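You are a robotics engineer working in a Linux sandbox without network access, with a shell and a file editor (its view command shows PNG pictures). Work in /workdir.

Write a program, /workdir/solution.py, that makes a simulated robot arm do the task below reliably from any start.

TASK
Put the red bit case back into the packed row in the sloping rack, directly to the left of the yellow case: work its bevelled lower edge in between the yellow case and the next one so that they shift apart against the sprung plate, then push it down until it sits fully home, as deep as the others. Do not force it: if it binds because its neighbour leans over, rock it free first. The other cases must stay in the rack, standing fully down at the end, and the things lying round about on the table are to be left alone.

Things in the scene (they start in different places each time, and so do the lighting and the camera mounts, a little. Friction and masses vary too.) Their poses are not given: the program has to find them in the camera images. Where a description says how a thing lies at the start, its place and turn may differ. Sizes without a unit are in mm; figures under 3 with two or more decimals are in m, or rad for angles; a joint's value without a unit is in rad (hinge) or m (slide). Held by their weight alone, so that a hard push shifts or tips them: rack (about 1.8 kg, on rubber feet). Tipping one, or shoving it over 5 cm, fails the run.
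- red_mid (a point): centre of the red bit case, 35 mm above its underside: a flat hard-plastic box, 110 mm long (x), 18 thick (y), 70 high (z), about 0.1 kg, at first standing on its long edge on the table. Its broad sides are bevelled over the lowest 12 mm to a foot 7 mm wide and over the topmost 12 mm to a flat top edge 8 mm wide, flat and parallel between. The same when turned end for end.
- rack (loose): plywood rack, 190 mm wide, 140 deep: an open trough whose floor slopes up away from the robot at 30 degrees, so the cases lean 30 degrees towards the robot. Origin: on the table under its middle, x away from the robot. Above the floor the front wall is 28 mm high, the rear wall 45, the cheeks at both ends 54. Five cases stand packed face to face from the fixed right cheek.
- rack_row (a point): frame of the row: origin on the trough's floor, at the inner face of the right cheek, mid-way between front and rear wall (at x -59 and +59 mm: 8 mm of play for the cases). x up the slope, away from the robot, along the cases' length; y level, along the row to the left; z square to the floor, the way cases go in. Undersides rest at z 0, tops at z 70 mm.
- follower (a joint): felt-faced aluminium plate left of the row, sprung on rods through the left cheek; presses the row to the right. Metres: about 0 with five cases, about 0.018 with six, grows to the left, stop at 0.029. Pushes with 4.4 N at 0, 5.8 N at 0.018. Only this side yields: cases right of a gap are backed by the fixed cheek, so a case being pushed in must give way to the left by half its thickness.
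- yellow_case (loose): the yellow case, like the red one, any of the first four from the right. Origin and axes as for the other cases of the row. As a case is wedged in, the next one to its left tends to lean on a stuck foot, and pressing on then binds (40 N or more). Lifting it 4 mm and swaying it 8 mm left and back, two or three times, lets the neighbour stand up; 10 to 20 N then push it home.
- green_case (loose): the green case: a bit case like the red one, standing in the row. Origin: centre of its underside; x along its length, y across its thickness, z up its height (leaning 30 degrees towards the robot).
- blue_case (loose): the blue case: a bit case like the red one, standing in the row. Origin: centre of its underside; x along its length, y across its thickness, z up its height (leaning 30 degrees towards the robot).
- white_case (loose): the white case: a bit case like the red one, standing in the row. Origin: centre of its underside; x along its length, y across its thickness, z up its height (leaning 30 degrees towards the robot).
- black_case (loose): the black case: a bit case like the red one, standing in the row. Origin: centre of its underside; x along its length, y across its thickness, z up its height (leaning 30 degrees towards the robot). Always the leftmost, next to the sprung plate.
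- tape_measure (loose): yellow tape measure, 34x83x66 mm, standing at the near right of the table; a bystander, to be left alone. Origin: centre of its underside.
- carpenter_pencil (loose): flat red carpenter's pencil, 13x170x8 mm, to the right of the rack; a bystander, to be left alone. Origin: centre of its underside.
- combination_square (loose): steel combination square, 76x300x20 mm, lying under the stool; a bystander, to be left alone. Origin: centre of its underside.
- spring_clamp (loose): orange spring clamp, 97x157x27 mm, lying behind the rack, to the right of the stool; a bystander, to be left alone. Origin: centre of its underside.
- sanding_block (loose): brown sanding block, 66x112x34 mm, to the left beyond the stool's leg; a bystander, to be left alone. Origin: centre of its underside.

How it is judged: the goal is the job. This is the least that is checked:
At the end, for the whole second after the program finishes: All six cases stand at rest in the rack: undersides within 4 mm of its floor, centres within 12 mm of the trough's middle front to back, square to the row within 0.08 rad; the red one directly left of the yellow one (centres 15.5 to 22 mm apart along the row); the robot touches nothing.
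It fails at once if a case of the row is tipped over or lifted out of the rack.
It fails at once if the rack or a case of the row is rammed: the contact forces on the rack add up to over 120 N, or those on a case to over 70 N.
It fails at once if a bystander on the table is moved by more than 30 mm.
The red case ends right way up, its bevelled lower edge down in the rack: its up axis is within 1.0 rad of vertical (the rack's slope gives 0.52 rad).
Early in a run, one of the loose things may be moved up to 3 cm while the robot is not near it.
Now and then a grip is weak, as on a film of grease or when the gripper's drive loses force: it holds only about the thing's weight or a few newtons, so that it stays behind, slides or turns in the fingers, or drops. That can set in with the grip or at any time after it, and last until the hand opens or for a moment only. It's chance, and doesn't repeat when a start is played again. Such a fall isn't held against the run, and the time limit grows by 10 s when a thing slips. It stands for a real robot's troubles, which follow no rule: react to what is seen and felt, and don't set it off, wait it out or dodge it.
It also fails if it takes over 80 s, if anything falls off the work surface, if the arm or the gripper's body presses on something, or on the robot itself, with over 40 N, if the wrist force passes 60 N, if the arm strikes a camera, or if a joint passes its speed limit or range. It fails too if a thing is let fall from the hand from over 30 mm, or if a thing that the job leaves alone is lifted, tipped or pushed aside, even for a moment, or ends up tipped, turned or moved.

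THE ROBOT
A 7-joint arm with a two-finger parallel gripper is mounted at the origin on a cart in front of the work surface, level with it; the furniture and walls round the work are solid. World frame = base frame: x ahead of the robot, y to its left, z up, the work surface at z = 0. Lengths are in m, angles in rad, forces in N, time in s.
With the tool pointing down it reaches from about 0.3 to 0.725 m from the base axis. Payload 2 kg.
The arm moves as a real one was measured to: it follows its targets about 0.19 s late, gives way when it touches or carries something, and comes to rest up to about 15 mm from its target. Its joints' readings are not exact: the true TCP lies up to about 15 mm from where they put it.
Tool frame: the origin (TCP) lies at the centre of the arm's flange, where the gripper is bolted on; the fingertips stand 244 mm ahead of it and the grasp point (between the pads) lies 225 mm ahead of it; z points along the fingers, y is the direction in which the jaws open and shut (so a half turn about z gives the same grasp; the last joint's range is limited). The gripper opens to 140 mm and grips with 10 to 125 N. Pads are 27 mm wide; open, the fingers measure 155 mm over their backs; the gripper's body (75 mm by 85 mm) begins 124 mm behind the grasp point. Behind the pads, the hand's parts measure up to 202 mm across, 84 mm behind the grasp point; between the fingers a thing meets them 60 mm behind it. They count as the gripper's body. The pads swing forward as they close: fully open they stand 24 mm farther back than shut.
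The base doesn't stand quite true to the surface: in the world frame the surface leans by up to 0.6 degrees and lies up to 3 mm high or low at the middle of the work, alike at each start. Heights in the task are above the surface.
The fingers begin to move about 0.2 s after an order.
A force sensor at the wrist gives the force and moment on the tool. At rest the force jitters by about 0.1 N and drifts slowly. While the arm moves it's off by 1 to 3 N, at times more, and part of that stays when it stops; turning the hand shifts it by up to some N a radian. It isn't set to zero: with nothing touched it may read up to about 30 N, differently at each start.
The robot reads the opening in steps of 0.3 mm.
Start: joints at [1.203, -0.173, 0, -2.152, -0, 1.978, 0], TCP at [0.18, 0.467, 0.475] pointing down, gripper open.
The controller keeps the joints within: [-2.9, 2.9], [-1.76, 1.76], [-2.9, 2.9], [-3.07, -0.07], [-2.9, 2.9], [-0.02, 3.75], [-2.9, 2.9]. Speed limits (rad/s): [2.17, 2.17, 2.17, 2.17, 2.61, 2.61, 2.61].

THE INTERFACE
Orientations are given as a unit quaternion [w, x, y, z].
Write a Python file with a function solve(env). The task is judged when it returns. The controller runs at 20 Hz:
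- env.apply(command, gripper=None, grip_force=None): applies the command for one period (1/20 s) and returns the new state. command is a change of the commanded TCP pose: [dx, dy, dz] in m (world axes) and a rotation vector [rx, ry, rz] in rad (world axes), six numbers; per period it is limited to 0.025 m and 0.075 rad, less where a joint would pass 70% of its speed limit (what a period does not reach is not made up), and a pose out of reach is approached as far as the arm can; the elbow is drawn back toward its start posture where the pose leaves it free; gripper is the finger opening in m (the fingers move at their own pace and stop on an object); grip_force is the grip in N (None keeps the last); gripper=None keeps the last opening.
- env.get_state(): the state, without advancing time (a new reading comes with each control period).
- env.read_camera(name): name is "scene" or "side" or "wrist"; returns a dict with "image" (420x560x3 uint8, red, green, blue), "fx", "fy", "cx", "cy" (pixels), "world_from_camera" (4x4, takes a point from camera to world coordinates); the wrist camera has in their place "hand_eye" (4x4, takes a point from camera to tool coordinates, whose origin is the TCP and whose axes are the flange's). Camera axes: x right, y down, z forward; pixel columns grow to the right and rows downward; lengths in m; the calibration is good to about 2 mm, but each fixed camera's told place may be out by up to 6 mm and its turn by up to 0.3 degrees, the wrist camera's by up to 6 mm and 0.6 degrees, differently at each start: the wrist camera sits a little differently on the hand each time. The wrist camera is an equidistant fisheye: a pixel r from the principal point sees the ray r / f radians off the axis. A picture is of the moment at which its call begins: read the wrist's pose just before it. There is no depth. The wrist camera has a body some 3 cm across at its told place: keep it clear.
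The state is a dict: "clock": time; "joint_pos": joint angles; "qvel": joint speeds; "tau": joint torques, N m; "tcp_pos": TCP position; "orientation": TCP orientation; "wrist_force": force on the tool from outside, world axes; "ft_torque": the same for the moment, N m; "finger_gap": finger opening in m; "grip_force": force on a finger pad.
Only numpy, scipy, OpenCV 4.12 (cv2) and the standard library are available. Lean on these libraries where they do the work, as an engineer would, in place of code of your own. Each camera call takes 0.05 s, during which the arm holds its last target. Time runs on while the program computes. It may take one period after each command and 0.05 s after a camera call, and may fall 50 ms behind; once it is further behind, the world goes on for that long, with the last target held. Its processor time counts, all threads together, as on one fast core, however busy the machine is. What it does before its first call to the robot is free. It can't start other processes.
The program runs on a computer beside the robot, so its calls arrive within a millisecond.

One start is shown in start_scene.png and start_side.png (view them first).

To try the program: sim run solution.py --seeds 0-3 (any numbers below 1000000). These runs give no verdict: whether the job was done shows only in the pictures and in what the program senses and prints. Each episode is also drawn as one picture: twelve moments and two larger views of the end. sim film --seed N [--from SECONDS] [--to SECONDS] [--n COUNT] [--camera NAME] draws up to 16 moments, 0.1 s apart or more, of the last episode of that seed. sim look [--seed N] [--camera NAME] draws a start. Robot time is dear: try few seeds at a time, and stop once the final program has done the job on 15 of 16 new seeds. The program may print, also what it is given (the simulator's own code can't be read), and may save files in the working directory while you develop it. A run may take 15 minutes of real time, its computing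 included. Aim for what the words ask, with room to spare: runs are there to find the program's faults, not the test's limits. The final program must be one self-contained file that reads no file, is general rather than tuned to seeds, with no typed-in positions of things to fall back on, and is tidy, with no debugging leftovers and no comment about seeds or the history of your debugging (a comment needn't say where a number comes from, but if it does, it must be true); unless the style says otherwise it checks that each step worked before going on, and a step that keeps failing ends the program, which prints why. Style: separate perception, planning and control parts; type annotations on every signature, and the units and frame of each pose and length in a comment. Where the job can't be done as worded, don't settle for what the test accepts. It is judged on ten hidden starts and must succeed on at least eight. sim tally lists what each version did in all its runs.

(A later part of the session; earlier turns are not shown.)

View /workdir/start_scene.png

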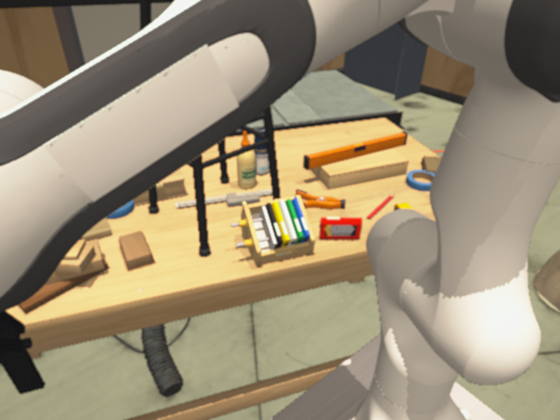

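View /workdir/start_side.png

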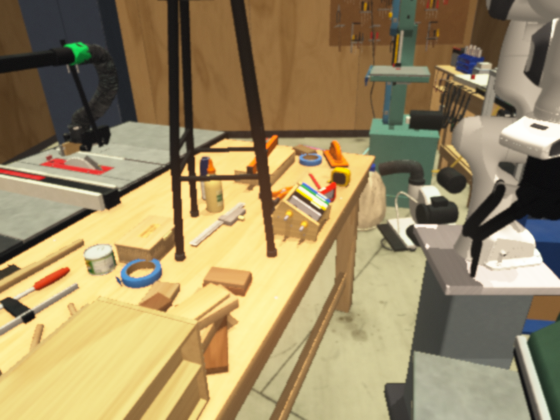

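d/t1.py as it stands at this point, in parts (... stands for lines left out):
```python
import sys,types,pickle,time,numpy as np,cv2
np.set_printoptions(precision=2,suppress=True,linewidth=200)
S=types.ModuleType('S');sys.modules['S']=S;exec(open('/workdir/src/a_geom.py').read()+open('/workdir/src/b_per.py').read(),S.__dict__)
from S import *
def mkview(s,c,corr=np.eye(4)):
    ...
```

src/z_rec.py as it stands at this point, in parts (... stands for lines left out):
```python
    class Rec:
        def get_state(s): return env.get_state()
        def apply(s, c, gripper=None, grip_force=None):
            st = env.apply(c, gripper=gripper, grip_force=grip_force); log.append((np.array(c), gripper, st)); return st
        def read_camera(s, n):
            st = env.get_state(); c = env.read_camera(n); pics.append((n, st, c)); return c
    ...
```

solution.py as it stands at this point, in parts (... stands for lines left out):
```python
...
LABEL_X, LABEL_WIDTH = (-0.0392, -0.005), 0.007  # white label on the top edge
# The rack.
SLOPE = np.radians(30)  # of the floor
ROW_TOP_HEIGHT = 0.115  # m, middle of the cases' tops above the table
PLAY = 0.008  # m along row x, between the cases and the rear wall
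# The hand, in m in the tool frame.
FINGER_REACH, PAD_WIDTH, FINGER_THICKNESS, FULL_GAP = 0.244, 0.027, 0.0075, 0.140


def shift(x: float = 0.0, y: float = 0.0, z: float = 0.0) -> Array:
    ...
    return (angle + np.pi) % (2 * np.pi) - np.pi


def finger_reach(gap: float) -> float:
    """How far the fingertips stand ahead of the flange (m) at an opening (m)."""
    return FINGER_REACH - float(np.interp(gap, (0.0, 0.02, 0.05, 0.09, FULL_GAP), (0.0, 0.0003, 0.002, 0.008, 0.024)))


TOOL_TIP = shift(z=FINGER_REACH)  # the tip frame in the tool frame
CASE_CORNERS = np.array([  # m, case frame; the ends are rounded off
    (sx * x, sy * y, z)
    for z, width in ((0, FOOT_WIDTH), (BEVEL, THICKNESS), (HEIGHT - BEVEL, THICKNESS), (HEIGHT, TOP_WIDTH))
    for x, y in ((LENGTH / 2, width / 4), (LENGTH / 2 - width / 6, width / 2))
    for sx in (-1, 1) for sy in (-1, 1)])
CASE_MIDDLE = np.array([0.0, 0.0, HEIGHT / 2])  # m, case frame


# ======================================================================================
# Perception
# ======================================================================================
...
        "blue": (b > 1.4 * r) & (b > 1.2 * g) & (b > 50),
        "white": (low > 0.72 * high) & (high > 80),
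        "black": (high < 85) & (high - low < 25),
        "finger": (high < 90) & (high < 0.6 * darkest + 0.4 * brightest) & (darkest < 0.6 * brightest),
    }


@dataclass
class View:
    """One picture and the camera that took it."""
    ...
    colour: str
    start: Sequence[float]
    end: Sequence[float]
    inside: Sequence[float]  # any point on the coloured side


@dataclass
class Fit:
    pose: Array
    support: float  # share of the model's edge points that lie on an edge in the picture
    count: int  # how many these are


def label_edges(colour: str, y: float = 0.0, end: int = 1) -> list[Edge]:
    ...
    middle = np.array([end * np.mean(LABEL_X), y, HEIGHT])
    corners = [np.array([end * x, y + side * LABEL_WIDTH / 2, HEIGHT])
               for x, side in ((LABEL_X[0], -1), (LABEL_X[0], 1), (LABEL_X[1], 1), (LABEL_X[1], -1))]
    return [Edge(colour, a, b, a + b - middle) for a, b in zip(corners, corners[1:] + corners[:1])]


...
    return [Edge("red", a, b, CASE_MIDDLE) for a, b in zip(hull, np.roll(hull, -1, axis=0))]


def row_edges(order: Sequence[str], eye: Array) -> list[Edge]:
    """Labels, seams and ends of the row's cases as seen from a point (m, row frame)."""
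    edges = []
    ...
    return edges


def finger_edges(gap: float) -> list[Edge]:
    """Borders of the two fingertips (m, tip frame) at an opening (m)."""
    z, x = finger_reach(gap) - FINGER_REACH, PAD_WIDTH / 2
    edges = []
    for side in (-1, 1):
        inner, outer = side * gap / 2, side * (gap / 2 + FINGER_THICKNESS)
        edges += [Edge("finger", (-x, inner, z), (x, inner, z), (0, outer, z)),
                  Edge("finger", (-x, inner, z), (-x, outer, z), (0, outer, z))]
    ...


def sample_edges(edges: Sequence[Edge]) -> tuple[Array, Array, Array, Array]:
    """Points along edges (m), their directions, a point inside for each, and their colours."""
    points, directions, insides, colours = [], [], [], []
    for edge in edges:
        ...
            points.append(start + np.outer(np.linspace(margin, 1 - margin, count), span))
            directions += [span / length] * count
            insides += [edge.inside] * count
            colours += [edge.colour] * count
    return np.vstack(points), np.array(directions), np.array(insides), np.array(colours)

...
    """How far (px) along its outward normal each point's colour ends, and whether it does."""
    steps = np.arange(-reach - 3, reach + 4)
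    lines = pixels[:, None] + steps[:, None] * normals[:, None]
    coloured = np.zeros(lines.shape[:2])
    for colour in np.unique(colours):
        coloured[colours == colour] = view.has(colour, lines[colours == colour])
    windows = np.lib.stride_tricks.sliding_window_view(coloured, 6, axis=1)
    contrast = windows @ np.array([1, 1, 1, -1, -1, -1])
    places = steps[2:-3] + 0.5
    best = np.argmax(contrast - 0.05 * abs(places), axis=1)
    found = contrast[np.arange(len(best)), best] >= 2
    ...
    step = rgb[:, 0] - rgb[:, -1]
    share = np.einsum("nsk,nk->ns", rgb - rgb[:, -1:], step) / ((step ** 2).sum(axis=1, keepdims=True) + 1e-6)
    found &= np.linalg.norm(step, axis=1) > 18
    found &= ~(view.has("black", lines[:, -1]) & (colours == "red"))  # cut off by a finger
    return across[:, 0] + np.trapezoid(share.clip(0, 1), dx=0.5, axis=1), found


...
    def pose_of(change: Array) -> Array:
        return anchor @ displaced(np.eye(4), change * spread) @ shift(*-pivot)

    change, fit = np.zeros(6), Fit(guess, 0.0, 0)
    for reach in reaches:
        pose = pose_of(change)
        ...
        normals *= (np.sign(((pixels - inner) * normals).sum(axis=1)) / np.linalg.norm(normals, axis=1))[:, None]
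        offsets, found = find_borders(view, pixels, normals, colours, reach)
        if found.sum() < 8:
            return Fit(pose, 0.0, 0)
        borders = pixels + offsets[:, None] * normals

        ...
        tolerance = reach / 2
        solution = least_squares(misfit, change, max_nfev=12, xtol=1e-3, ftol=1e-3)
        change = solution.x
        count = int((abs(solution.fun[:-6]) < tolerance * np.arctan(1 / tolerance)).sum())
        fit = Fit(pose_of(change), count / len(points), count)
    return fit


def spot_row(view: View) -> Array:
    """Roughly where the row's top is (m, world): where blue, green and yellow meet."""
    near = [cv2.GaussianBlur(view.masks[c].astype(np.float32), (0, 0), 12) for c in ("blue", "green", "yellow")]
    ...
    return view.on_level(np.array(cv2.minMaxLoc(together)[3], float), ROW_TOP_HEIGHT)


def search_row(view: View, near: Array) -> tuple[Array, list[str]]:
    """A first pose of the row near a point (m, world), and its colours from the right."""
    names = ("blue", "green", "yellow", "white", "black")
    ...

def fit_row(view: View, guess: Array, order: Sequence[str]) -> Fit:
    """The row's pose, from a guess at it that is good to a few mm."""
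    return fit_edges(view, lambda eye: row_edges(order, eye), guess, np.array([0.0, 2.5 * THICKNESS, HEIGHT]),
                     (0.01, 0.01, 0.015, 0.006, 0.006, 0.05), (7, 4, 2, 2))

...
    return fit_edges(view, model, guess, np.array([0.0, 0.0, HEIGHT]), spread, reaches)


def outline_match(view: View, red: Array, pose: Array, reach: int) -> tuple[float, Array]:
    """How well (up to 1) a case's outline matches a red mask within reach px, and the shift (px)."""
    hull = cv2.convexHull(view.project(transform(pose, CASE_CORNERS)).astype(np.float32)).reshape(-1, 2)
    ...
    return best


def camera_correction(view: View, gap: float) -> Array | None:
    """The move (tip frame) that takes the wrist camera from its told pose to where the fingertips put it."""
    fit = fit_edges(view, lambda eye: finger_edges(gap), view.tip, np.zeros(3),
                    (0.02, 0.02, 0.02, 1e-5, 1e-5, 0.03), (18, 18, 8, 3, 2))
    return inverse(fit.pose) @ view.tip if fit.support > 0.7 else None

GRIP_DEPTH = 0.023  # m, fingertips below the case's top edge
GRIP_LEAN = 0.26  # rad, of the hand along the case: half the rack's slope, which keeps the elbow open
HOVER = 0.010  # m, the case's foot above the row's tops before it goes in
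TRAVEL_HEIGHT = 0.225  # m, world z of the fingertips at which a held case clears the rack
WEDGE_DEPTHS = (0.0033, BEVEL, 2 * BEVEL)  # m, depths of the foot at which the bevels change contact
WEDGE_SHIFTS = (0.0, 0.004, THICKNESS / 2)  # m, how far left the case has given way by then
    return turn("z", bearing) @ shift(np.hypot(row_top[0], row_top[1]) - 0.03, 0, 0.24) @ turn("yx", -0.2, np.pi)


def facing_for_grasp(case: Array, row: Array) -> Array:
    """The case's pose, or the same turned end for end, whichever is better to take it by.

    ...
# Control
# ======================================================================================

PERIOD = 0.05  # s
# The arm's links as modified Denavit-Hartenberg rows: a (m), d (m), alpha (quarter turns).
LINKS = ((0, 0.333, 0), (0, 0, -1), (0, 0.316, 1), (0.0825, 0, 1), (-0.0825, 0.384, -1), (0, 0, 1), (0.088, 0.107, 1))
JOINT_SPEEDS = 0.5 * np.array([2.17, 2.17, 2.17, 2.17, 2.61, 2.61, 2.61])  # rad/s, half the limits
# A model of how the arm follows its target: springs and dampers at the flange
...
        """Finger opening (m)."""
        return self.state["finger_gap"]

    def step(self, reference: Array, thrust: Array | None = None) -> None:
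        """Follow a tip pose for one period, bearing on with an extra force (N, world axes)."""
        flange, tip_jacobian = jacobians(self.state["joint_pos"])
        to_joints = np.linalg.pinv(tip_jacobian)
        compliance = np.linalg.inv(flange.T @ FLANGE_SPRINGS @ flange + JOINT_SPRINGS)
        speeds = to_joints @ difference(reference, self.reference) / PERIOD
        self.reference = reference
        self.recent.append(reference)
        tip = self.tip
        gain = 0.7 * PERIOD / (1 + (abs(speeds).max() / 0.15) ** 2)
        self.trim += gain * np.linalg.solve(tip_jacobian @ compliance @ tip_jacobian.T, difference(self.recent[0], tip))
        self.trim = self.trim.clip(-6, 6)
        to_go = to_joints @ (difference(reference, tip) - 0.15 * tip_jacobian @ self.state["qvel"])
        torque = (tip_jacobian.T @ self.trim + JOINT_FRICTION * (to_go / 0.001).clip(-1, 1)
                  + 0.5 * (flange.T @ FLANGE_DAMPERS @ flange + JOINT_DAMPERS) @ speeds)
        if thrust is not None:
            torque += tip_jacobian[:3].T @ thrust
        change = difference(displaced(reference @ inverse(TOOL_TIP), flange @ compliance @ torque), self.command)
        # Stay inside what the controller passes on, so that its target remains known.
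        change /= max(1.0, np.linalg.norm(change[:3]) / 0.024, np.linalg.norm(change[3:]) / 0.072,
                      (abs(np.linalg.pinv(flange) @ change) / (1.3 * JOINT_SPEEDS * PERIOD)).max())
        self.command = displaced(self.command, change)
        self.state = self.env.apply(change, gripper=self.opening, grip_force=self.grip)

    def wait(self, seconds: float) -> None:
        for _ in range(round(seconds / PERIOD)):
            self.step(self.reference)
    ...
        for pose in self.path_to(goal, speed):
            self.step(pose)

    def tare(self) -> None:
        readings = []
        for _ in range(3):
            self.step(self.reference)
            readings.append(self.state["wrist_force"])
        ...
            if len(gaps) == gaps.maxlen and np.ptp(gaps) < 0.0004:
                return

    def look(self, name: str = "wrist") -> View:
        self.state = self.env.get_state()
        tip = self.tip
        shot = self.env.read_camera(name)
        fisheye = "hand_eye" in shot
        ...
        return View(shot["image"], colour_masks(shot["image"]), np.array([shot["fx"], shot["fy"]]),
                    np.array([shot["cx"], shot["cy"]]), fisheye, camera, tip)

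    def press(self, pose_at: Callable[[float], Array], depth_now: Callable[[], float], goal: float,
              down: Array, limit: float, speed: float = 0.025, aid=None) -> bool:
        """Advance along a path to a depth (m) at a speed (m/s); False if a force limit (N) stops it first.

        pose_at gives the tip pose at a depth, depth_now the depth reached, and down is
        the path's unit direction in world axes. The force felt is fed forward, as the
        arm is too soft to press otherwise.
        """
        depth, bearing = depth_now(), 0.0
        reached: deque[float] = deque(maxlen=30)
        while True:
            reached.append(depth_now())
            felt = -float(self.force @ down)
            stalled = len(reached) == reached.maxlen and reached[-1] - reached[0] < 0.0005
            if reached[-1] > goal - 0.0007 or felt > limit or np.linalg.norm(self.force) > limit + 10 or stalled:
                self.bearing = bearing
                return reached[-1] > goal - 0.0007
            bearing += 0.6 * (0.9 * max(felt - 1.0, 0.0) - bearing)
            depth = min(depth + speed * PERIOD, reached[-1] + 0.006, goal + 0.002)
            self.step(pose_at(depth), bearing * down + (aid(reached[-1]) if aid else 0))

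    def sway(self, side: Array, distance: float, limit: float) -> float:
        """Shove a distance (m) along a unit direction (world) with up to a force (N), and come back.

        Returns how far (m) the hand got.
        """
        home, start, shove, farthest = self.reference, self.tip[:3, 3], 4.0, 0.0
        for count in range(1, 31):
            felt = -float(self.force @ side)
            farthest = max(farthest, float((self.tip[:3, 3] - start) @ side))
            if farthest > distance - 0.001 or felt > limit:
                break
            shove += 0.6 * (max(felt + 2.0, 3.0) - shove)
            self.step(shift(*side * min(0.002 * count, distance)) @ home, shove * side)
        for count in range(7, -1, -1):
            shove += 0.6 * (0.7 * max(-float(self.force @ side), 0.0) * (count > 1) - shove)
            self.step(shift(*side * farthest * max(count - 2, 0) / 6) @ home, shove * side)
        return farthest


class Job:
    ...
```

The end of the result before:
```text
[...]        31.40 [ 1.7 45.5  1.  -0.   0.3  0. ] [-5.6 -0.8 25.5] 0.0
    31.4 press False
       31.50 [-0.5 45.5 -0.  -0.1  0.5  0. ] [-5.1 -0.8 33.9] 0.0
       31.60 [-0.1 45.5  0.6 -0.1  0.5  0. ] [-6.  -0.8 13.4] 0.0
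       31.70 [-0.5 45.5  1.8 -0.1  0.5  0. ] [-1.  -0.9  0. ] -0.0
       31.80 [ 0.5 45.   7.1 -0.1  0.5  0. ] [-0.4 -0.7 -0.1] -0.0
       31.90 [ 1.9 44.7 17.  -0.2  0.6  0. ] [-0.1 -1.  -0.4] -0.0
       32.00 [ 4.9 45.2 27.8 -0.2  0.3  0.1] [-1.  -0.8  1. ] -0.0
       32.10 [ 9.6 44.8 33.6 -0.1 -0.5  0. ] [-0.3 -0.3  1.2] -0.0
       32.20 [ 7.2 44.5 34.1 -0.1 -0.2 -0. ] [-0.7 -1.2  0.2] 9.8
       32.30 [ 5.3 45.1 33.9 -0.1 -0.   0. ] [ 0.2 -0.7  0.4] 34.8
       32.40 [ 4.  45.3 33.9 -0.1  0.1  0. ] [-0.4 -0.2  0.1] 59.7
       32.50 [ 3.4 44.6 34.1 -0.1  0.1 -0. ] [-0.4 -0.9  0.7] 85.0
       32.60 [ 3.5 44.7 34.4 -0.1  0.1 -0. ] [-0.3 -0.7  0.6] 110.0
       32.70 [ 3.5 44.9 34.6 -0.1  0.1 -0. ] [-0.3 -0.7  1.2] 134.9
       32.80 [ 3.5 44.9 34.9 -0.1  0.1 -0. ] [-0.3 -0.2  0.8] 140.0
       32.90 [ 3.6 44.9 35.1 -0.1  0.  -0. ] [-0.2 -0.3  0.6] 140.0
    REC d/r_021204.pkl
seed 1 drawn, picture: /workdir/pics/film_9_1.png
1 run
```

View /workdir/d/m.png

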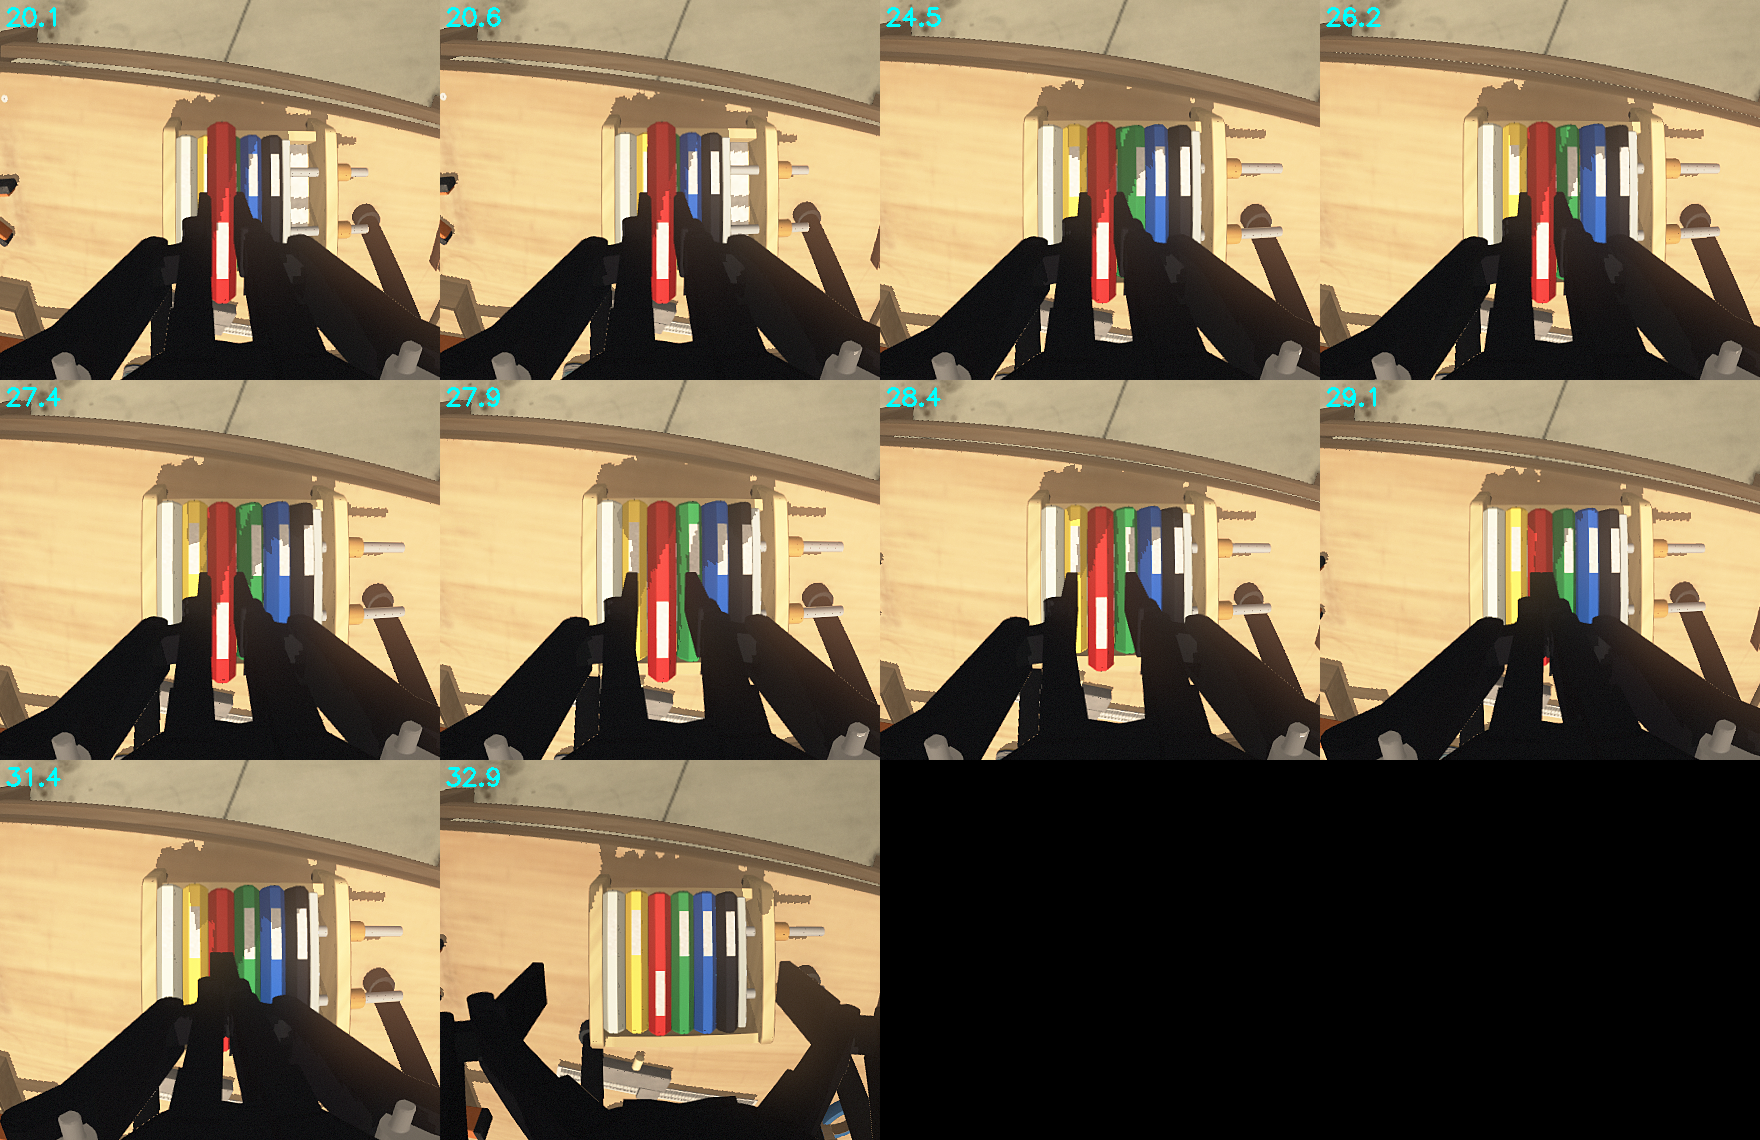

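```bash
cd /workdir; python3 - <<'E'
s=open('src/b_per.py').read()
def rep(a,b):
    global s
    assert s.count(a)==1,a
    s=s.replace(a,b)
def between(a,b,new):
    global s
    i=s.index(a);j=s.index(b,i) if b else len(s);s=s[:i]+new+s[j:]
rep('''    inside: Sequence[float]  # any point on the coloured side
''','''    inside: Sequence[float]  # any point on the coloured side
    beyond: str = "backdrop"  # the colour on the other side
''')
rep('''    return {
        "red"''','''    masks = {
        "red"''')
rep('''(darkest < 0.6 * brightest),
    }
''','''(darkest < 0.6 * brightest),
    }
    masks["backdrop"] = ~(masks["black"] | masks["red"])  # neither the hand nor what it holds
    return masks
''')
rep('''    count: int  # how many these are
''','''    end_support: float  # the same for the edges that do not run along the thing's x axis
''')
rep("a + b - middle) for a, b","a + b - middle, \"white\") for a, b")
between("def row_edges","def finger_edges",'''def top_edges(order: Sequence[str], slot: int, eye: Array, label_end: int = 1) -> list[Edge]:
    """Label, seams and ends of one case of the row as seen from a point (m, row frame)."""
    colour, y, z = order[slot], (slot + 0.5) * THICKNESS, HEIGHT - BEVEL
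    edges = [] if colour == "white" else label_edges(colour, y, label_end)
    for side in (-1, 1):
        seam, x = y + side * THICKNESS / 2, side * 0.0546
        if 0 <= slot + side < len(order) and abs(eye[1] - seam) < 0.35 * (eye[2] - HEIGHT):
            edges.append(Edge(colour, (-0.048, seam, z), (0.048, seam, z), (0, y, z), order[slot + side]))
        if eye[0] / x < 1:
            edges.append(Edge(colour, (x, y - 0.002, HEIGHT), (x, y + 0.002, HEIGHT), (0, y, HEIGHT)))
    return edges


def row_edges(order: Sequence[str], eye: Array) -> list[Edge]:
    """The edges of the cases first in the row as seen from a point (m, row frame)."""
    return [edge for slot, colour in enumerate(order) if colour not in ("white", "red")
            for edge in top_edges(order, slot, eye)]


''')
rep("a point inside for each, and their colours","a point inside for each, and their two colours")
rep("colours += [edge.colour] * count","colours += [(edge.colour, edge.beyond)] * count")
rep('''    coloured = np.zeros(lines.shape[:2])
    for colour in np.unique(colours):
        coloured[colours == colour] = view.has(colour, lines[colours == colour])
    windows = np.lib.stride_tricks.sliding_window_view(coloured, 6, axis=1)
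    contrast = windows @ np.array([1, 1, 1, -1, -1, -1])
''','''    sides = np.zeros((2, *lines.shape[:2]))
    for side, names in zip(sides, colours.T):
        for name in np.unique(names):
            side[names == name] = view.has(name, lines[names == name])
    inner, outer = np.lib.stride_tricks.sliding_window_view(sides, 6, axis=2)
    contrast = (inner @ np.array([1, 1, 1, -1, -1, -1])) * outer[..., 4:].min(axis=2)
''')
rep('''    found &= ~(view.has("black", lines[:, -1]) & (colours == "red"))  # cut off by a finger
''','')
rep("Fit(guess, 0.0, 0)","Fit(guess, 0.0, 0.0)");rep("Fit(pose, 0.0, 0)","Fit(pose, 0.0, 0.0)")
between("        count = int((abs(solution","    return fit\n",'''        found[found] = abs(solution.fun[:-6]) < tolerance * np.arctan(1 / tolerance)
        ends = abs(directions[:, 0]) < 0.9
        fit = Fit(pose_of(change), float(found.mean()), float(found[ends].sum() / max(ends.sum(), 1)))
''')
between("def search_row","def outline_match",'''def search_row(view: View, near: Array, yaw: float, order: Sequence[str] | None = None) -> tuple[Array, list[str]]:
    """A first pose of the row with its top near a point (m, world) and a heading (rad).

    Also returns the cases' colours from the right, which are found if no order is given.
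    """
    names = ("blue", "green", "yellow", "white", "black")
    orders = np.array([[names.index(name) for name in order]] if order else
                      [first + (4,) for first in itertools.permutations(range(4))])
    spots = [(x, y) for x in (-0.050, -0.044, 0.0, 0.025, 0.050) for y in (-0.004, 0.004)]
    labelled = [(-0.036, 0.0), (-0.022, 0.0), (-0.008, 0.0)]
    probes = np.array([[(x, (slot + 0.5) * THICKNESS + y, HEIGHT) for x, y in spots + labelled] for slot in range(5)])
    best = (0.0, np.eye(4), orders[0])
    for yaw_step, yaws, step, places in ((0.07, 2 if order else 7, 0.004, 11), (0.02, 3, 0.0013, 4)):
        grid = step * np.array(list(itertools.product(range(-places, places + 1), repeat=2)))
        grid = near + np.c_[grid, np.zeros(len(grid))]
        for trial in yaw + yaw_step * np.arange(-yaws, yaws + 1):
            slant = turn("zy", trial, -SLOPE) @ shift(*-ROW_TOP)
            pixels = view.project(grid[:, None, None] + transform(slant, probes))
            hits = np.stack([view.has(name, pixels[:, :, :len(spots)]).sum(axis=2) for name in names], axis=2)
            hits += view.has("white", pixels[:, :, len(spots):]).sum(axis=2, keepdims=True)
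            scores = hits[:, np.arange(5), orders].mean(axis=2) / probes.shape[1]
            place, pick = np.unravel_index(scores.argmax(), scores.shape)
            if scores.max() > best[0]:
                best = (scores.max(), shift(*grid[place]) @ slant, orders[pick])
        near, yaw = transform(best[1], ROW_TOP), heading(best[1])
    return best[1], [names[k] for k in best[2]]


def fit_row(view: View, guess: Array, order: Sequence[str], rough: bool = True) -> Fit:
    """The row's pose, from a guess that is good to some mm if rough, else to one or two."""
    spread = (0.01, 0.01, 0.01, 0.006, 0.006, 0.05) if rough else (0.003, 0.003, 0.002, 0.003, 0.003, 0.01)
    return fit_edges(view, lambda eye: row_edges(order, eye), guess, ROW_TOP, spread, (7, 4, 2, 2) if rough else (4, 2, 2))


def standing_errors(view: View, row: Array, order: Sequence[str]) -> dict[str, Array]:
    """How far (m, row axes) the top of each case is from its place in a packed row."""
    errors = {}
    for slot, colour in enumerate(order):
        top = np.array([0.0, (slot + 0.5) * THICKNESS, HEIGHT])
        fits = [fit_edges(view, lambda eye: top_edges(order, slot, eye, end), row, top,
                          (0.01, 0.003, 0.01, 0.001, 0.001, 0.01), (10, 4, 2))
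                for end in ((1, -1) if colour == "red" else (1,))]
        fit = max(fits, key=lambda candidate: candidate.support)
        if fit.support > 0.5:
            errors[colour] = transform(inverse(row) @ fit.pose, top) - top
    return errors


def fit_case(view: View, guess: Array, spread: Sequence[float], reaches: Sequence[int]) -> Fit:
    """The red case's pose from a guess at it; spread and reaches as for fit_edges."""
    def model(eye: Array) -> list[Edge]:
        return outline_edges(eye) + (label_edges("red", end=end) if eye[2] > HEIGHT + 0.05 else [])

    along = np.linspace(0.008, 0.038, 12)
    first, second = (view.has("white", view.project(transform(guess, np.c_[sign * along, 0 * along, 0 * along + HEIGHT])))
                     for sign in (-1, 1))
    end = 1 if first.sum() >= second.sum() else -1
    return fit_edges(view, model, guess, GRIP_MIDDLE, spread, reaches)


def fit_between_fingers(view: View, expected: Array) -> Fit:
    """The red case's pose between the pads, where it may have slid or turned from an expected pose."""
    spread = (0.005, 0.002, 0.008, 0.006, 0.08, 0.01)
    best = fit_case(view, expected, spread, (8, 4, 2))
    for slide, angle in itertools.product((0.0, -0.01, 0.012), (0.0, 0.2, -0.2, 0.45, -0.45)):
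        if best.end_support > 0.6:
            break
        guess = expected @ shift(*GRIP_MIDDLE) @ turn("y", angle) @ shift(z=slide) @ shift(*-GRIP_MIDDLE)
        best = max(best, fit_case(view, guess, spread, (14, 7, 3, 2)), key=lambda fit: fit.support + fit.end_support)
    return best


''')
open('src/b_per.py','w').write(s)

s=open('src/a_geom.py').read()
rep('''  # m, case frame

''' if False else '''CASE_MIDDLE = np.array([0.0, 0.0, HEIGHT / 2])  # m, case frame
''','''CASE_MIDDLE = np.array([0.0, 0.0, HEIGHT / 2])  # m, case frame
GRIP_MIDDLE = np.array([0.0, 0.0, HEIGHT - 0.018])  # m, case frame: where the pads bear
ROW_TOP = np.array([0.0, 2.5 * THICKNESS, HEIGHT])  # m, row frame: middle of the five tops
''')
rep("ROW_TOP_HEIGHT = 0.115","ROW_TOP_HEIGHT = 0.108")
between("def finger_reach","TOOL_TIP =","")
rep("FINGER_REACH, PAD_WIDTH, FINGER_THICKNESS, FULL_GAP = 0.244, 0.027, 0.0075, 0.140","FINGER_REACH, PAD_WIDTH, FINGER_THICKNESS, FULL_GAP = 0.244, 0.027, 0.0075, 0.140\nOPEN_SETBACK = 0.024  # m, how much farther back the pads stand when fully open")
open('src/a_geom.py','w').write(s)
s=open('src/b_per.py').read()
rep('''def finger_edges(gap: float) -> list[Edge]:
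    """Borders of the two fingertips (m, tip frame) at an opening (m)."""
    z, x = finger_reach(gap) - FINGER_REACH, PAD_WIDTH / 2''','''def finger_edges() -> list[Edge]:
    """Borders of the two fully open fingertips (m, tip frame)."""
    z, x = -OPEN_SETBACK, PAD_WIDTH / 2''')
rep("side * gap / 2, side * (gap / 2 +","side * FULL_GAP / 2, side * (FULL_GAP / 2 +")
rep("view: View, gap: float) -> Array | None","view: View) -> Array | None");rep("finger_edges(gap)","finger_edges()")
rep("where the fingertips put it","where the open fingertips put it")
open('src/b_per.py','w').write(s)

s=open('src/d_ctl.py').read()
between("    def step(","    def wait(",'''    def step(self, reference: Array, thrust: Array | None = None) -> None:
        """Follow a tip pose for one period, bearing on with an extra force (N, world axes)."""
        flange, tip_jacobian = jacobians(self.state["joint_pos"])
        to_joints = np.linalg.pinv(tip_jacobian)
        compliance = np.linalg.inv(flange.T @ FLANGE_SPRINGS @ flange + JOINT_SPRINGS)
        speeds = to_joints @ difference(reference, self.reference) / PERIOD
        self.reference = reference
        self.recent.append(reference)
        tip = self.tip
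        if thrust is None:
            thrust = np.zeros(3)
            gain = 0.7 * PERIOD / (1 + (abs(speeds).max() / 0.15) ** 2)
            stiffness = np.linalg.inv(tip_jacobian @ compliance @ tip_jacobian.T)
            self.trim = (self.trim + gain * stiffness @ difference(self.recent[0], tip)).clip(-4, 4)
        to_go = to_joints @ (difference(reference, tip) - 0.15 * tip_jacobian @ self.state["qvel"])
        torque = (tip_jacobian.T @ self.trim + tip_jacobian[:3].T @ thrust + JOINT_FRICTION * (to_go / 0.001).clip(-1, 1)
                  + 0.5 * (flange.T @ FLANGE_DAMPERS @ flange + JOINT_DAMPERS) @ speeds)
        change = difference(displaced(reference @ inverse(TOOL_TIP), flange @ compliance @ torque), self.command)
        # Stay inside what the controller passes on, so that its target remains known.
        change /= max(1.0, np.linalg.norm(change[:3]) / 0.024, np.linalg.norm(change[3:]) / 0.072,
                      (abs(np.linalg.pinv(flange) @ change) / (1.3 * JOINT_SPEEDS * PERIOD)).max())
        self.command = displaced(self.command, change)
        self.state = self.env.apply(change, gripper=self.opening, grip_force=self.grip)

''')
between("    def move(","    def tare",'''    def move(self, goal: Array, speed: float = 0.35, watch: Callable[[], bool] | None = None) -> bool:
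        """Move the tip straight to a pose at up to a speed (m/s); False if watch, asked each period, says no."""
        for pose in self.path_to(goal, speed):
            self.step(pose)
            if watch and not watch():
                return False
        return True

''')
between("    def press(","    def sway",'''    def press(self, pose_at: Callable[[float], Array], depth_now: Callable[[], float], goal: float, down: Array,
              limit: float, aid: Callable[[float], Array] | None = None, watch: Callable[[], bool] | None = None) -> bool:
        """Advance along a path to a depth (m); False if a force limit (N) or watch stops it first.

        pose_at gives the tip pose at a depth, depth_now the depth reached, and down the
        path's unit direction in world axes. aid gives a further force (N, world axes) at
        a depth. The force felt is fed forward, as the arm is too soft to press otherwise.
        """
        depth, bearing, strained = depth_now(), 0.0, 0
        reached: deque[float] = deque(maxlen=30)
        while True:
            reached.append(depth_now())
            felt = -float(self.force @ down)
            strained = strained + 1 if bearing > limit - 6.5 else 0
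            stalled = ((strained >= 8 and reached[-1] - reached[-6] < 0.0004)
                       or (len(reached) == reached.maxlen and reached[-1] - reached[0] < 0.0005))
            arrived = reached[-1] > goal - 0.0007
            if arrived or stalled or felt > limit or np.linalg.norm(self.force) > limit + 8 or (watch and not watch()):
                return arrived
            bearing += 0.6 * (float(np.clip(felt - 1.0, 0.0, limit - 6.0)) - bearing)
            depth = min(depth + PRESS_SPEED * PERIOD, reached[-1] + 0.005, goal + 0.002)
            self.step(pose_at(depth), bearing * down + (aid(reached[-1]) if aid else 0.0))

    def relax(self) -> None:
        """Stop pressing and stay where the hand is."""
        self.reference = self.tip
        for _ in range(4):
            self.step(self.reference, np.zeros(3))

    def pull(self, goal: Array, up: Array) -> None:
        """Draw back to a nearby tip pose along a unit direction (world) against a few N of friction."""
        for _ in range(14):
            if (goal[:3, 3] - self.tip[:3, 3]) @ up < 0.001:
                break
            self.step(displaced(self.reference, 0.4 * difference(goal, self.reference)),
                      up * np.clip(-self.force @ up, 0.0, 8.0))
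        self.step(goal, np.zeros(3))

''')
rep("PERIOD = 0.05  # s\n","PERIOD = 0.05  # s\nPRESS_SPEED = 0.025  # m/s\n")
rep("    def tare(self) -> None:\n","    def tare(self) -> None:\n        \"\"\"Take the present force as zero.\"\"\"\n")
rep('''    def look(self, name: str = "wrist") -> View:\n''','''    def look(self, name: str = "wrist") -> View:\n        """Take a picture with the named camera."""\n''')
open('src/d_ctl.py','w').write(s)
s=open('src/c_plan.py').read()
rep("TRAVEL_HEIGHT = 0.225","TRAVEL_HEIGHT = 0.21");rep("HOVER = 0.010","HOVER = 0.006")
s+='''
def fingertips_on_case() -> Array:
    """Tip pose in the case frame with the leading corner of the shut fingers on the middle of its top."""
    return shift(z=HEIGHT) @ turn("yx", GRIP_LEAN, np.pi) @ shift(x=-PAD_WIDTH / 2)

'''
open('src/c_plan.py','w').write(s)
E
cat > src/e_task.py <<'E'

# ======================================================================================
# The job
# ======================================================================================

GRIP, HARD_GRIP = 65.0, 120.0  # N
PUSH_LIMIT = 24.0  # N, more than this counts as binding
WEDGE_AID = 4.5  # N to the left while wedging: nearly the spring's force, which halves the friction
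HELD_DEPTH = 0.041  # m, how deep the case goes before the fingers would meet its neighbours
SEATED = HEIGHT - 0.002  # m, the least depth that counts as home
STANDING = [turn("z", angle) for angle in np.arange(18) * np.pi / 18]  # attitudes of a case on its foot


class Job:
    """The steps of the task, each with its check."""

    def __init__(self, env: Any) -> None:
        self.robot = Robot(env)
        self.row = np.eye(4)  # pose of the row
        self.order: list[str] = []  # its colours from the right
        self.spot = np.eye(4)  # pose in which the red case stood on the table
        self.held = np.eye(4)  # pose of the red case in the tip frame
        self.last_check = 0.0  # s, when the grip was last looked at
        self.slipped = False  # whether the present grip has proved weak

    def run(self) -> None:
        self.find_row()
        for _ in range(4):
            if self.pick_up(self.find_case()) and self.carry():
                break
        else:
            raise StepFailed("the red case could not be picked up and carried")
        self.wedge_in()
        self.push_home()
        self.inspect()

    def say(self, text: str) -> None:
        print(f"{self.robot.state['clock']:5.1f} s  {text}")

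    # ---- where things are ----

    @property
    def seam(self) -> float:
        """Row y (m) of the yellow case's left face."""
        return (self.order.index("yellow") + 1) * THICKNESS

    @property
    def down(self) -> Array:
        """The way cases go in, world axes."""
        return -self.row[:3, 2]

    def depth(self) -> float:
        """How far (m) the red case's foot is below the row's tops, if it lies at self.held."""
        return HEIGHT - float((inverse(self.row) @ self.robot.tip @ self.held)[2, 3])

    def hand_at(self, depth: float, aside: float = 0.0) -> Array:
        """The tip pose that has the red case at a depth (m) in its slot, or aside (m) to the left of it."""
        return self.row @ shift(y=aside) @ slot_pose(self.seam, depth) @ inverse(self.held)

    def find_row(self) -> None:
        """Calibrate the wrist camera, then find the row's pose and order."""
        robot = self.robot
        fix = camera_correction(robot.look())
        near = spot_row([robot.look("scene"), robot.look("side")])
        robot.move(via_pose(robot.tip, survey_pose(near)), 0.5)
        for swing in (0.0, -0.1, 0.1):
            robot.move(survey_pose(near, swing), 0.5)
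            robot.settle(0.004)
            fix = camera_correction(robot.look()) if fix is None else fix
            if fix is None:
                continue
            robot.camera_fix = fix
            view = robot.look()
            near = spot_row([view])
            guess, self.order = search_row(view, near, float(np.arctan2(near[1], near[0])))
            fit = fit_row(view, guess, self.order)
            dbg('row', fit, fix)
            if fit.support > 0.6:
                self.row = fit.pose
                self.say(f"row from the right: {', '.join(self.order)}")
                return
        raise StepFailed("the fingertips cannot be made out" if fix is None else "the row cannot be made out")

    def find_case(self) -> Array:
        """A first pose of the red case, standing on the table."""
        robot = self.robot
        robot.move(raised(robot.reference, max(robot.reference[2, 3], TRAVEL_HEIGHT)))
        for swing in (-0.33, -0.5, -0.15):
            pose = survey_pose(transform(self.row, ROW_TOP), swing)
            robot.move(pose, 0.5)
            robot.set_fingers(FULL_GAP)
            robot.settle(0.004)
            view = robot.look()
            score, guess = search_case(view, STANDING)
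            fit = fit_case(view, guess, (0.01, 0.01, 0.008, 0.006, 0.006, 0.1), (8, 5, 3, 2))
            dbg('case %.2f' % score, fit)
            if score > 0.45 and fit.support > 0.5:
                return fit.pose
        raise StepFailed("the red case is not to be seen standing on the table")

    # ---- taking and carrying the case ----

    def pick_up(self, case: Array) -> bool:
        """Grip the standing case, given a first pose of it; False if that missed."""
        robot = self.robot
        case = facing_for_grasp(case, self.row)
        robot.opening = 0.05
        robot.move(raised(case @ hand_on_case(0.0), TRAVEL_HEIGHT))
        for _ in range(3):
            robot.move(case @ hand_on_case(-0.035))
            robot.settle(0.003)
            view = robot.look()
            score, guess = search_case(view, [turn("z", heading(case) + 0.08 * k) for k in range(-5, 6)])
            fit = fit_case(view, guess, (0.01, 0.01, 0.015, 0.006, 0.006, 0.1), (10, 7, 4, 2, 2))
            dbg('case %.2f' % score, fit)
            if score < 0.3:
                return False
            moved, case = np.linalg.norm(fit.pose[:2, 3] - case[:2, 3]), fit.pose
            if fit.support > 0.6 and fit.end_support > 0.5 and moved < 0.015:
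                break
            case = shift(*case[:2, 3]) @ turn("z", heading(case))
        else:
            return False
        robot.move(case @ hand_on_case(-0.008))
        robot.settle(0.0015)
        fit = fit_case(robot.look(), case, (0.004, 0.004, 0.004, 0.004, 0.004, 0.03), (6, 3, 2))
        dbg('case', fit)
        if fit.support < 0.6:
            return False
        self.spot = fit.pose
        robot.tare()
        if robot.move(self.spot @ hand_on_case(GRIP_DEPTH), 0.07, lambda: np.linalg.norm(robot.force) < 8):
            robot.settle()
            if self.close_on(self.spot):
                return True
        robot.set_fingers(0.05)
        return False

    def close_on(self, case: Array, grip: float = GRIP) -> bool:
        """Close the fingers (N) on the case at a pose and measure how it lies in them; False if it does not."""
        robot = self.robot
        robot.set_fingers(0.0, grip)
        view = robot.look()
        fit = fit_case(view, case, (0.004, 0.002, 0.004, 0.006, 0.01, 0.02), (7, 3, 2))
        self.held, self.slipped, self.last_check = inverse(view.tip) @ fit.pose, False, robot.state["clock"]
        dbg('close %.4f %.0f' % (robot.gap, robot.state['grip_force']), fit, inverse(self.held))
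        return 0.005 < robot.gap < 0.021 and fit.support > 0.35

    def dropped(self) -> bool:
        return self.robot.gap < 0.003

    def grip_holds(self, interval: float = 0.4) -> bool:
        """Whether the case is held as firmly as ordered and, by a look every interval (s), where it was.

        If not, the grip is tightened, and self.held is where the case now lies.
        """
        robot = self.robot
        weak = self.dropped() or robot.state["grip_force"] < 0.6 * GRIP
        if not self.dropped() and (weak or robot.state["clock"] - self.last_check >= interval):
            view = robot.look()
            fit = fit_between_fingers(view, view.tip @ self.held)
            self.last_check = robot.state["clock"]
            held = inverse(view.tip) @ fit.pose
            change = difference(held @ shift(*GRIP_MIDDLE), self.held @ shift(*GRIP_MIDDLE))
            dbg('held %.4f %.0f' % (robot.gap, robot.state['grip_force']), fit, inverse(held), quiet=not (weak or np.linalg.norm(change[:3]) > 0.002 or np.linalg.norm(change[3:]) > 0.035 or fit.end_support < 0.6))
            if fit.support > 0.35 and (np.linalg.norm(change[:3]) > 0.003 or np.linalg.norm(change[3:]) > 0.06):
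                self.held, weak = held, True
        if weak:
            self.slipped, robot.grip = True, HARD_GRIP
        return not weak

    def carry(self) -> bool:
        """Bring the case over its seam; False if the grip gave way and it has to be taken again."""
        robot = self.robot
        approach = self.hand_at(-0.04)
        route = [(shift(z=0.015) @ robot.reference, 0.04), (raised(robot.reference, TRAVEL_HEIGHT), 0.25),
                 (raised(approach, TRAVEL_HEIGHT), 0.3), (approach, 0.15)]
        for leg, (goal, speed) in enumerate(route):
            if not (robot.move(goal, speed, self.grip_holds) and self.grip_holds(0.1)):
                self.put_back([pose for pose, _ in route[1:leg]][::-1])
                return False
        robot.settle(0.003)
        view = robot.look()
        guess, _ = search_row(view, transform(self.row, ROW_TOP), heading(self.row), self.order)
        fit = max((fit_row(view, pose, self.order) for pose in (self.row, guess)), key=lambda each: each.support)
        dbg('row', fit, guess)
        if fit.support < 0.15:
            raise StepFailed("the row cannot be made out past the held case")
        self.row = fit.pose
        robot.move(self.hand_at(-2 * HOVER), 0.15)
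        robot.settle(0.002)
        if self.grip_holds(0.0):
            return True
        self.put_back([pose for pose, _ in route[1:]][::-1])
        return False

    def put_back(self, route: Sequence[Array]) -> None:
        """Stand a slipping case where it stood, by way of some tip poses, and let go."""
        robot = self.robot
        self.say("the case has dropped" if self.dropped() else "the grip is weak: putting the case down")
        for goal in route:
            robot.move(goal, 0.3, lambda: not self.dropped())
        for height in (0.03, 0.008):
            self.grip_holds(0.0)
            goal = shift(z=height) @ self.spot @ inverse(self.held)
            if not self.dropped() and goal[2, 3] < robot.reference[2, 3]:
                robot.move(goal, 0.25, lambda: not self.dropped())
                robot.settle(0.003, 0.4)
        self.grip_holds(0.0)
        if not self.dropped():
            self.set_down(self.spot)
        robot.set_fingers(0.05)
        robot.move(raised(robot.reference, max(robot.reference[2, 3], HEIGHT + 0.04)))

    def set_down(self, place: Array) -> None:
        """Lower the held case to a pose on the table, until the table is felt."""
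        robot = self.robot
        robot.tare()
        robot.press(lambda depth: shift(z=-depth) @ place @ inverse(self.held),
                    lambda: float(place[2, 3] - (robot.tip @ self.held)[2, 3]), 0.004, np.array([0.0, 0.0, -1.0]), 4.0)
        robot.relax()

    # ---- getting it into the row ----

    def aim(self, aside: float) -> None:
        """Hover with the foot over the seam, or aside (m) to the left of it, as the camera sees both."""
        robot = self.robot
        for _ in range(3):
            fit = fit_row(robot.look(), self.row, self.order, rough=False)
            dbg('aim', fit, inverse(fit.pose) @ robot.tip @ self.held)
            if fit.support < 0.15:
                raise StepFailed("the row cannot be made out past the held case")
            self.row = fit.pose
            goal = self.hand_at(-HOVER, aside)
            change = np.linalg.norm(goal[:3, 3] - robot.reference[:3, 3])
            robot.move(goal, 0.1)
            robot.settle(0.0007)
            if change < 0.0015:
                break
        robot.tare()

    def press_held(self, goal: float, aside: float = 0.0) -> bool:
        """Press the gripped case to a depth (m), entering aside (m) to the left of the seam; False if stopped."""
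        arrived = self.robot.press(
            lambda depth: self.hand_at(depth, aside * (depth < 0.003)), self.depth, goal, self.down, PUSH_LIMIT,
            lambda depth: self.row[:3, 1] * np.interp(depth, (0.003, 0.006, 0.024, 0.030), (0, WEDGE_AID, WEDGE_AID, 2.0)),
            self.grip_holds)
        dbg('press %s depth %.1f force %s' % (arrived, self.depth() * 1e3, self.robot.force @ self.row[:3, :3]))
        self.robot.relax()
        return arrived

    def rock(self, lift: float = 0.004) -> None:
        """Lift the case (m) and sway it to the left and back, so that a leaning neighbour stands up."""
        self.robot.pull(self.hand_at(self.depth() - lift), -self.down)
        for _ in range(2):
            far = self.robot.sway(self.row[:3, 1], 0.008, 16.0)
            dbg('sway %.1f' % (far * 1e3))

    def regrip(self, grip_depth: float = GRIP_DEPTH, grip: float = GRIP) -> None:
        """Take a new grip (m below its top, N) on the case in its slot, the fingers still guiding it."""
        robot = self.robot
        robot.set_fingers(THICKNESS + 0.005)
        view = robot.look()
        fit = fit_between_fingers(view, view.tip @ self.held)
        dbg('regrip', fit, inverse(self.row) @ fit.pose)
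        x, _, z = (inverse(self.row) @ fit.pose)[:3, 3]
        upright = slot_pose(self.seam, HEIGHT - z)
        upright[0, 3] = x
        robot.move(self.row @ upright @ hand_on_case(grip_depth), 0.05)
        robot.settle()
        robot.tare()
        if fit.support < 0.35 or not self.close_on(fit.pose, grip):
            raise StepFailed("the red case could not be gripped again in the rack")

    def wedge_in(self) -> None:
        """Work the case into the row as deep as it goes while gripped."""
        robot = self.robot
        offsets, aside, rocked = iter((0.0015, -0.0015, 0.003, -0.003)), 0.0, False
        self.aim(aside)
        for _ in range(9):
            arrived = self.press_held(HELD_DEPTH, aside)
            if self.dropped():
                raise StepFailed("the red case fell out of the fingers over the rack")
            if self.slipped or not self.grip_holds(0.0):
                self.say("the grip is weak: taking a new one")
                if self.depth() < 0.002:
                    robot.press(self.hand_at, self.depth, 0.005, self.down, 3.0)
                    robot.relax()
                self.regrip()
            elif arrived and rocked:
                self.say("wedged in")
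                return
            elif self.depth() < 0.002:
                self.say("the foot missed the seam")
                aside = next(offsets, 0.0)
                robot.move(self.hand_at(-HOVER, aside), 0.05)
                robot.settle()
                self.aim(aside)
            else:
                self.say(f"rocking at {self.depth() * 1000:.0f} mm" + ("" if arrived else ", where it binds"))
                rocked = self.depth() > 0.03
                self.rock()
        raise StepFailed("the red case will not go into the row")

    def push_home(self) -> None:
        """Let go of the case and push it down with the shut fingertips."""
        robot = self.robot
        for _ in range(4):
            case = robot.tip @ self.held
            robot.set_fingers(0.028)
            robot.move(case @ hand_on_case(-0.012), 0.1)
            robot.settle(0.003, 0.4)
            robot.opening = 0.0
            robot.move(case @ shift(z=0.007) @ fingertips_on_case(), 0.1)
            robot.set_fingers(0.0)
            robot.tare()
            self.held = inverse(fingertips_on_case())
            robot.press(self.hand_at, self.depth, HEIGHT + 0.004, self.down, PUSH_LIMIT - 2)
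            depth = self.depth()
            dbg('push depth %.1f force %s' % (depth * 1e3, robot.force @ self.row[:3, :3]), inverse(self.row) @ robot.tip @ self.held)
            robot.relax()
            if depth > SEATED:
                self.say("pushed home")
                return
            self.say(f"it binds at {depth * 1000:.0f} mm: rocking it again")
            case = robot.tip @ self.held
            robot.move(case @ hand_on_case(-0.012), 0.1)
            self.held = inverse(hand_on_case(-0.012))
            if HEIGHT - depth > 0.009:
                grip_depth = min(GRIP_DEPTH, HEIGHT - depth - 0.005)
                on_flats = grip_depth > BEVEL + 0.003
                self.regrip(grip_depth, GRIP if on_flats else 15.0)
                self.rock(0.004 if on_flats else 0.0)
        raise StepFailed("the red case will not go fully home")

    def inspect(self) -> None:
        """Draw back and check that all six cases stand in their places."""
        robot = self.robot
        order = self.order.copy()
        order.insert(order.index("yellow") + 1, "red")
        robot.move(self.row @ shift(0.0, 3 * THICKNESS) @ hand_on_case(-0.035), 0.15)
        robot.set_fingers(FULL_GAP)
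        robot.settle(0.003)
        view = robot.look()
        fit = fit_row(view, self.row, order)
        errors = standing_errors(view, fit.pose, order)
        dbg('final', fit)
        dbg(' '.join('%s %s' % (k, np.round(e * 1e3, 1)) for k, e in errors.items()))


def solve(env: Any) -> None:
    try:
        Job(env).run()
    except StepFailed as failure:
        print(f"Stopped: {failure}.")
E
python3 - <<'E'
s=open('/workdir/src/b_per.py').read()
i=s.index("def spot_row");j=s.index("def search_row")
s=s[:i]+'''def spot_row(views: Sequence[View]) -> Array:
    """Roughly where the row's top is (m, world): where blue, green and yellow meet in the first view that shows it."""
    for view in views:
        near = [cv2.GaussianBlur(view.masks[c].astype(np.float32), (0, 0), 12) for c in ("blue", "green", "yellow")]
        _, together, _, pixel = cv2.minMaxLoc(near[0] * near[1] * near[2])
        if together > 2e-5:
            return view.on_level(np.array(pixel, float), ROW_TOP_HEIGHT)
    raise StepFailed("the row of cases is not in sight")


'''+s[j:]
open('/workdir/src/b_per.py','w').write(s)
s=open('/workdir/src/c_plan.py').read()
s=s.replace('''def facing_for_grasp''','''def via_pose(start: Array, goal: Array) -> Array:
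    """A tip pose midway between two others and well in towards the base, clear of the stool."""
    middle = displaced(start, difference(goal, start) / 2)
    middle[:2, 3] *= 0.44 / np.hypot(*middle[:2, 3])
    return middle


def facing_for_grasp''')
open('/workdir/src/c_plan.py','w').write(s)
s=open('/workdir/src/z_rec.py').read()
s='''
CLOCK=[0.0]
def dbg(t,*a,quiet=False):
    def sh(p): return np.round(np.r_[p[:3,3]*1e3,Rotation.from_matrix(p[:3,:3]).as_euler('ZYX',degrees=True)],1)
    if not quiet: print('      [%.1f]'%CLOCK[0],t,*[('%s %.2f/%.2f'%(sh(x.pose),x.support,x.end_support) if isinstance(x,Fit) else sh(x)) for x in a])
'''+s.replace("log.append((np.array(c), gripper, st));","log.append((np.array(c), gripper, st)); CLOCK[0]=st['clock'];")
open('/workdir/src/z_rec.py','w').write(s)
E
cat > b.sh <<'E'
cd /workdir; cat src/[a-e]_*.py > d/full.py; grep -v '^ *dbg(' d/full.py > solution.py; cat d/full.py src/z_rec.py > dev.py; python3 -c "import dev"
E
sh b.sh; cd d; cat > t3.py <<'E'
from t1 import *
l,p=pickle.load(open('r_021204.pkl','rb'));fix=camera_correction(mkview(*p[0][1:]));V=[mkview(s,c,fix) for n,s,c in p]
near=spot_row([V[1]]);g,o=search_row(V[2],spot_row([V[2]]),-.3);f=fit_row(V[2],g,o);row=f.pose;print(o,show(row),f.support,f.end_support)
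for (n,s,c),v in zip(p,V):
    if 19<s['clock']<21:
        t=time.process_time();g,_=search_row(v,transform(row,ROW_TOP)+[.02,.02,0],heading(row),o);f=fit_row(v,g,o);print(show(g),show(f.pose),f.support,time.process_time()-t)
    if 11.8<s['clock']<28:
        t=time.process_time();f=fit_between_fingers(v,v.tip@inverse(shift(z=.048)@turn('yx',.26,np.pi)));print('held',show(inverse(f.pose)@v.tip),f.support,f.end_support,time.process_time()-t)
o.insert(2,'red');f=fit_row(V[-1],row,o);print(show(f.pose),f.support,{k:e*1e3 for k,e in standing_errors(V[-1],f.pose,o).items()})
t=time.process_time();colour_masks(V[0].image);print(time.process_time()-t)
import glob
for f in sorted(glob.glob('../pics/look_*'))[:0]: pass
E
python3 t3.py
```

```text
['white', 'yellow', 'green', 'blue', 'black'] [ 515.46 -196.88   49.06  -12.38  -30.07   -0.43] 0.99375 0.96875
held [  0.09   0.14  48.66   0.05  14.46 179.94] 0.7352941176470589 0.875 0.009434949999999942
held [ -0.02   0.14  48.44   0.06  14.86 179.94] 0.7450980392156863 0.90625 0.009310380000000062
[ 514.98 -197.44   48.72  -11.81  -30.      0.  ] [ 513.95 -194.62   47.51  -12.43  -29.98    0.23] 0.225 0.04147579000000001
held [  0.33   0.09  48.06  -0.01  14.32 179.94] 0.6666666666666666 0.71875 0.010363450000000052
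[ 510.36 -195.09   48.72  -12.38  -30.     -0.  ] [ 513.65 -194.19   48.4   -12.09  -30.     -0.33] 0.36875 0.04358205999999987
held [  0.33   0.11  48.01  -0.01  14.41 179.97] 0.6568627450980392 0.6875 0.00965638000000002
[ 513.8  -192.67   48.72  -10.09  -30.     -0.  ] [ 514.82 -193.07   47.22  -11.89  -29.96    0.6 ] 0.3125 0.04101705
held [  0.29   0.1   48.17  -0.03  14.36 179.96] 0.6862745098039216 0.75 0.009398680000000104
held [  0.47   0.07  48.01  -0.06  13.89 179.96] 0.6862745098039216 0.75 0.009111890000000011
held [  0.5    0.12  47.96  -0.12  13.84 179.98] 0.6764705882352942 0.75 0.008909969999999934
held [  0.48   0.07  48.06  -0.06  13.76 179.95] 0.6862745098039216 0.8125 0.009410130000000017
held [  0.88   0.06  48.15  -0.12  14.43 179.9 ] 0.9803921568627451 0.9375 0.01185821999999992
[ 513.35 -193.69   48.52  -12.11  -30.18   -0.52] 0.93125 {'white': array([-0.38,  0.17, -1.81]), 'yellow': array([-0.79, -0.08, -2.71]), 'red': array([ 1.  , -0.15,  1.26]), 'green': array([ 0.5 , -0.28,  3.02]), 'blue': array([ 0.31, -0.17,  1.29]), 'black': array([ 0.38, -0.64,  3.05])}
0.004281919999999939
```

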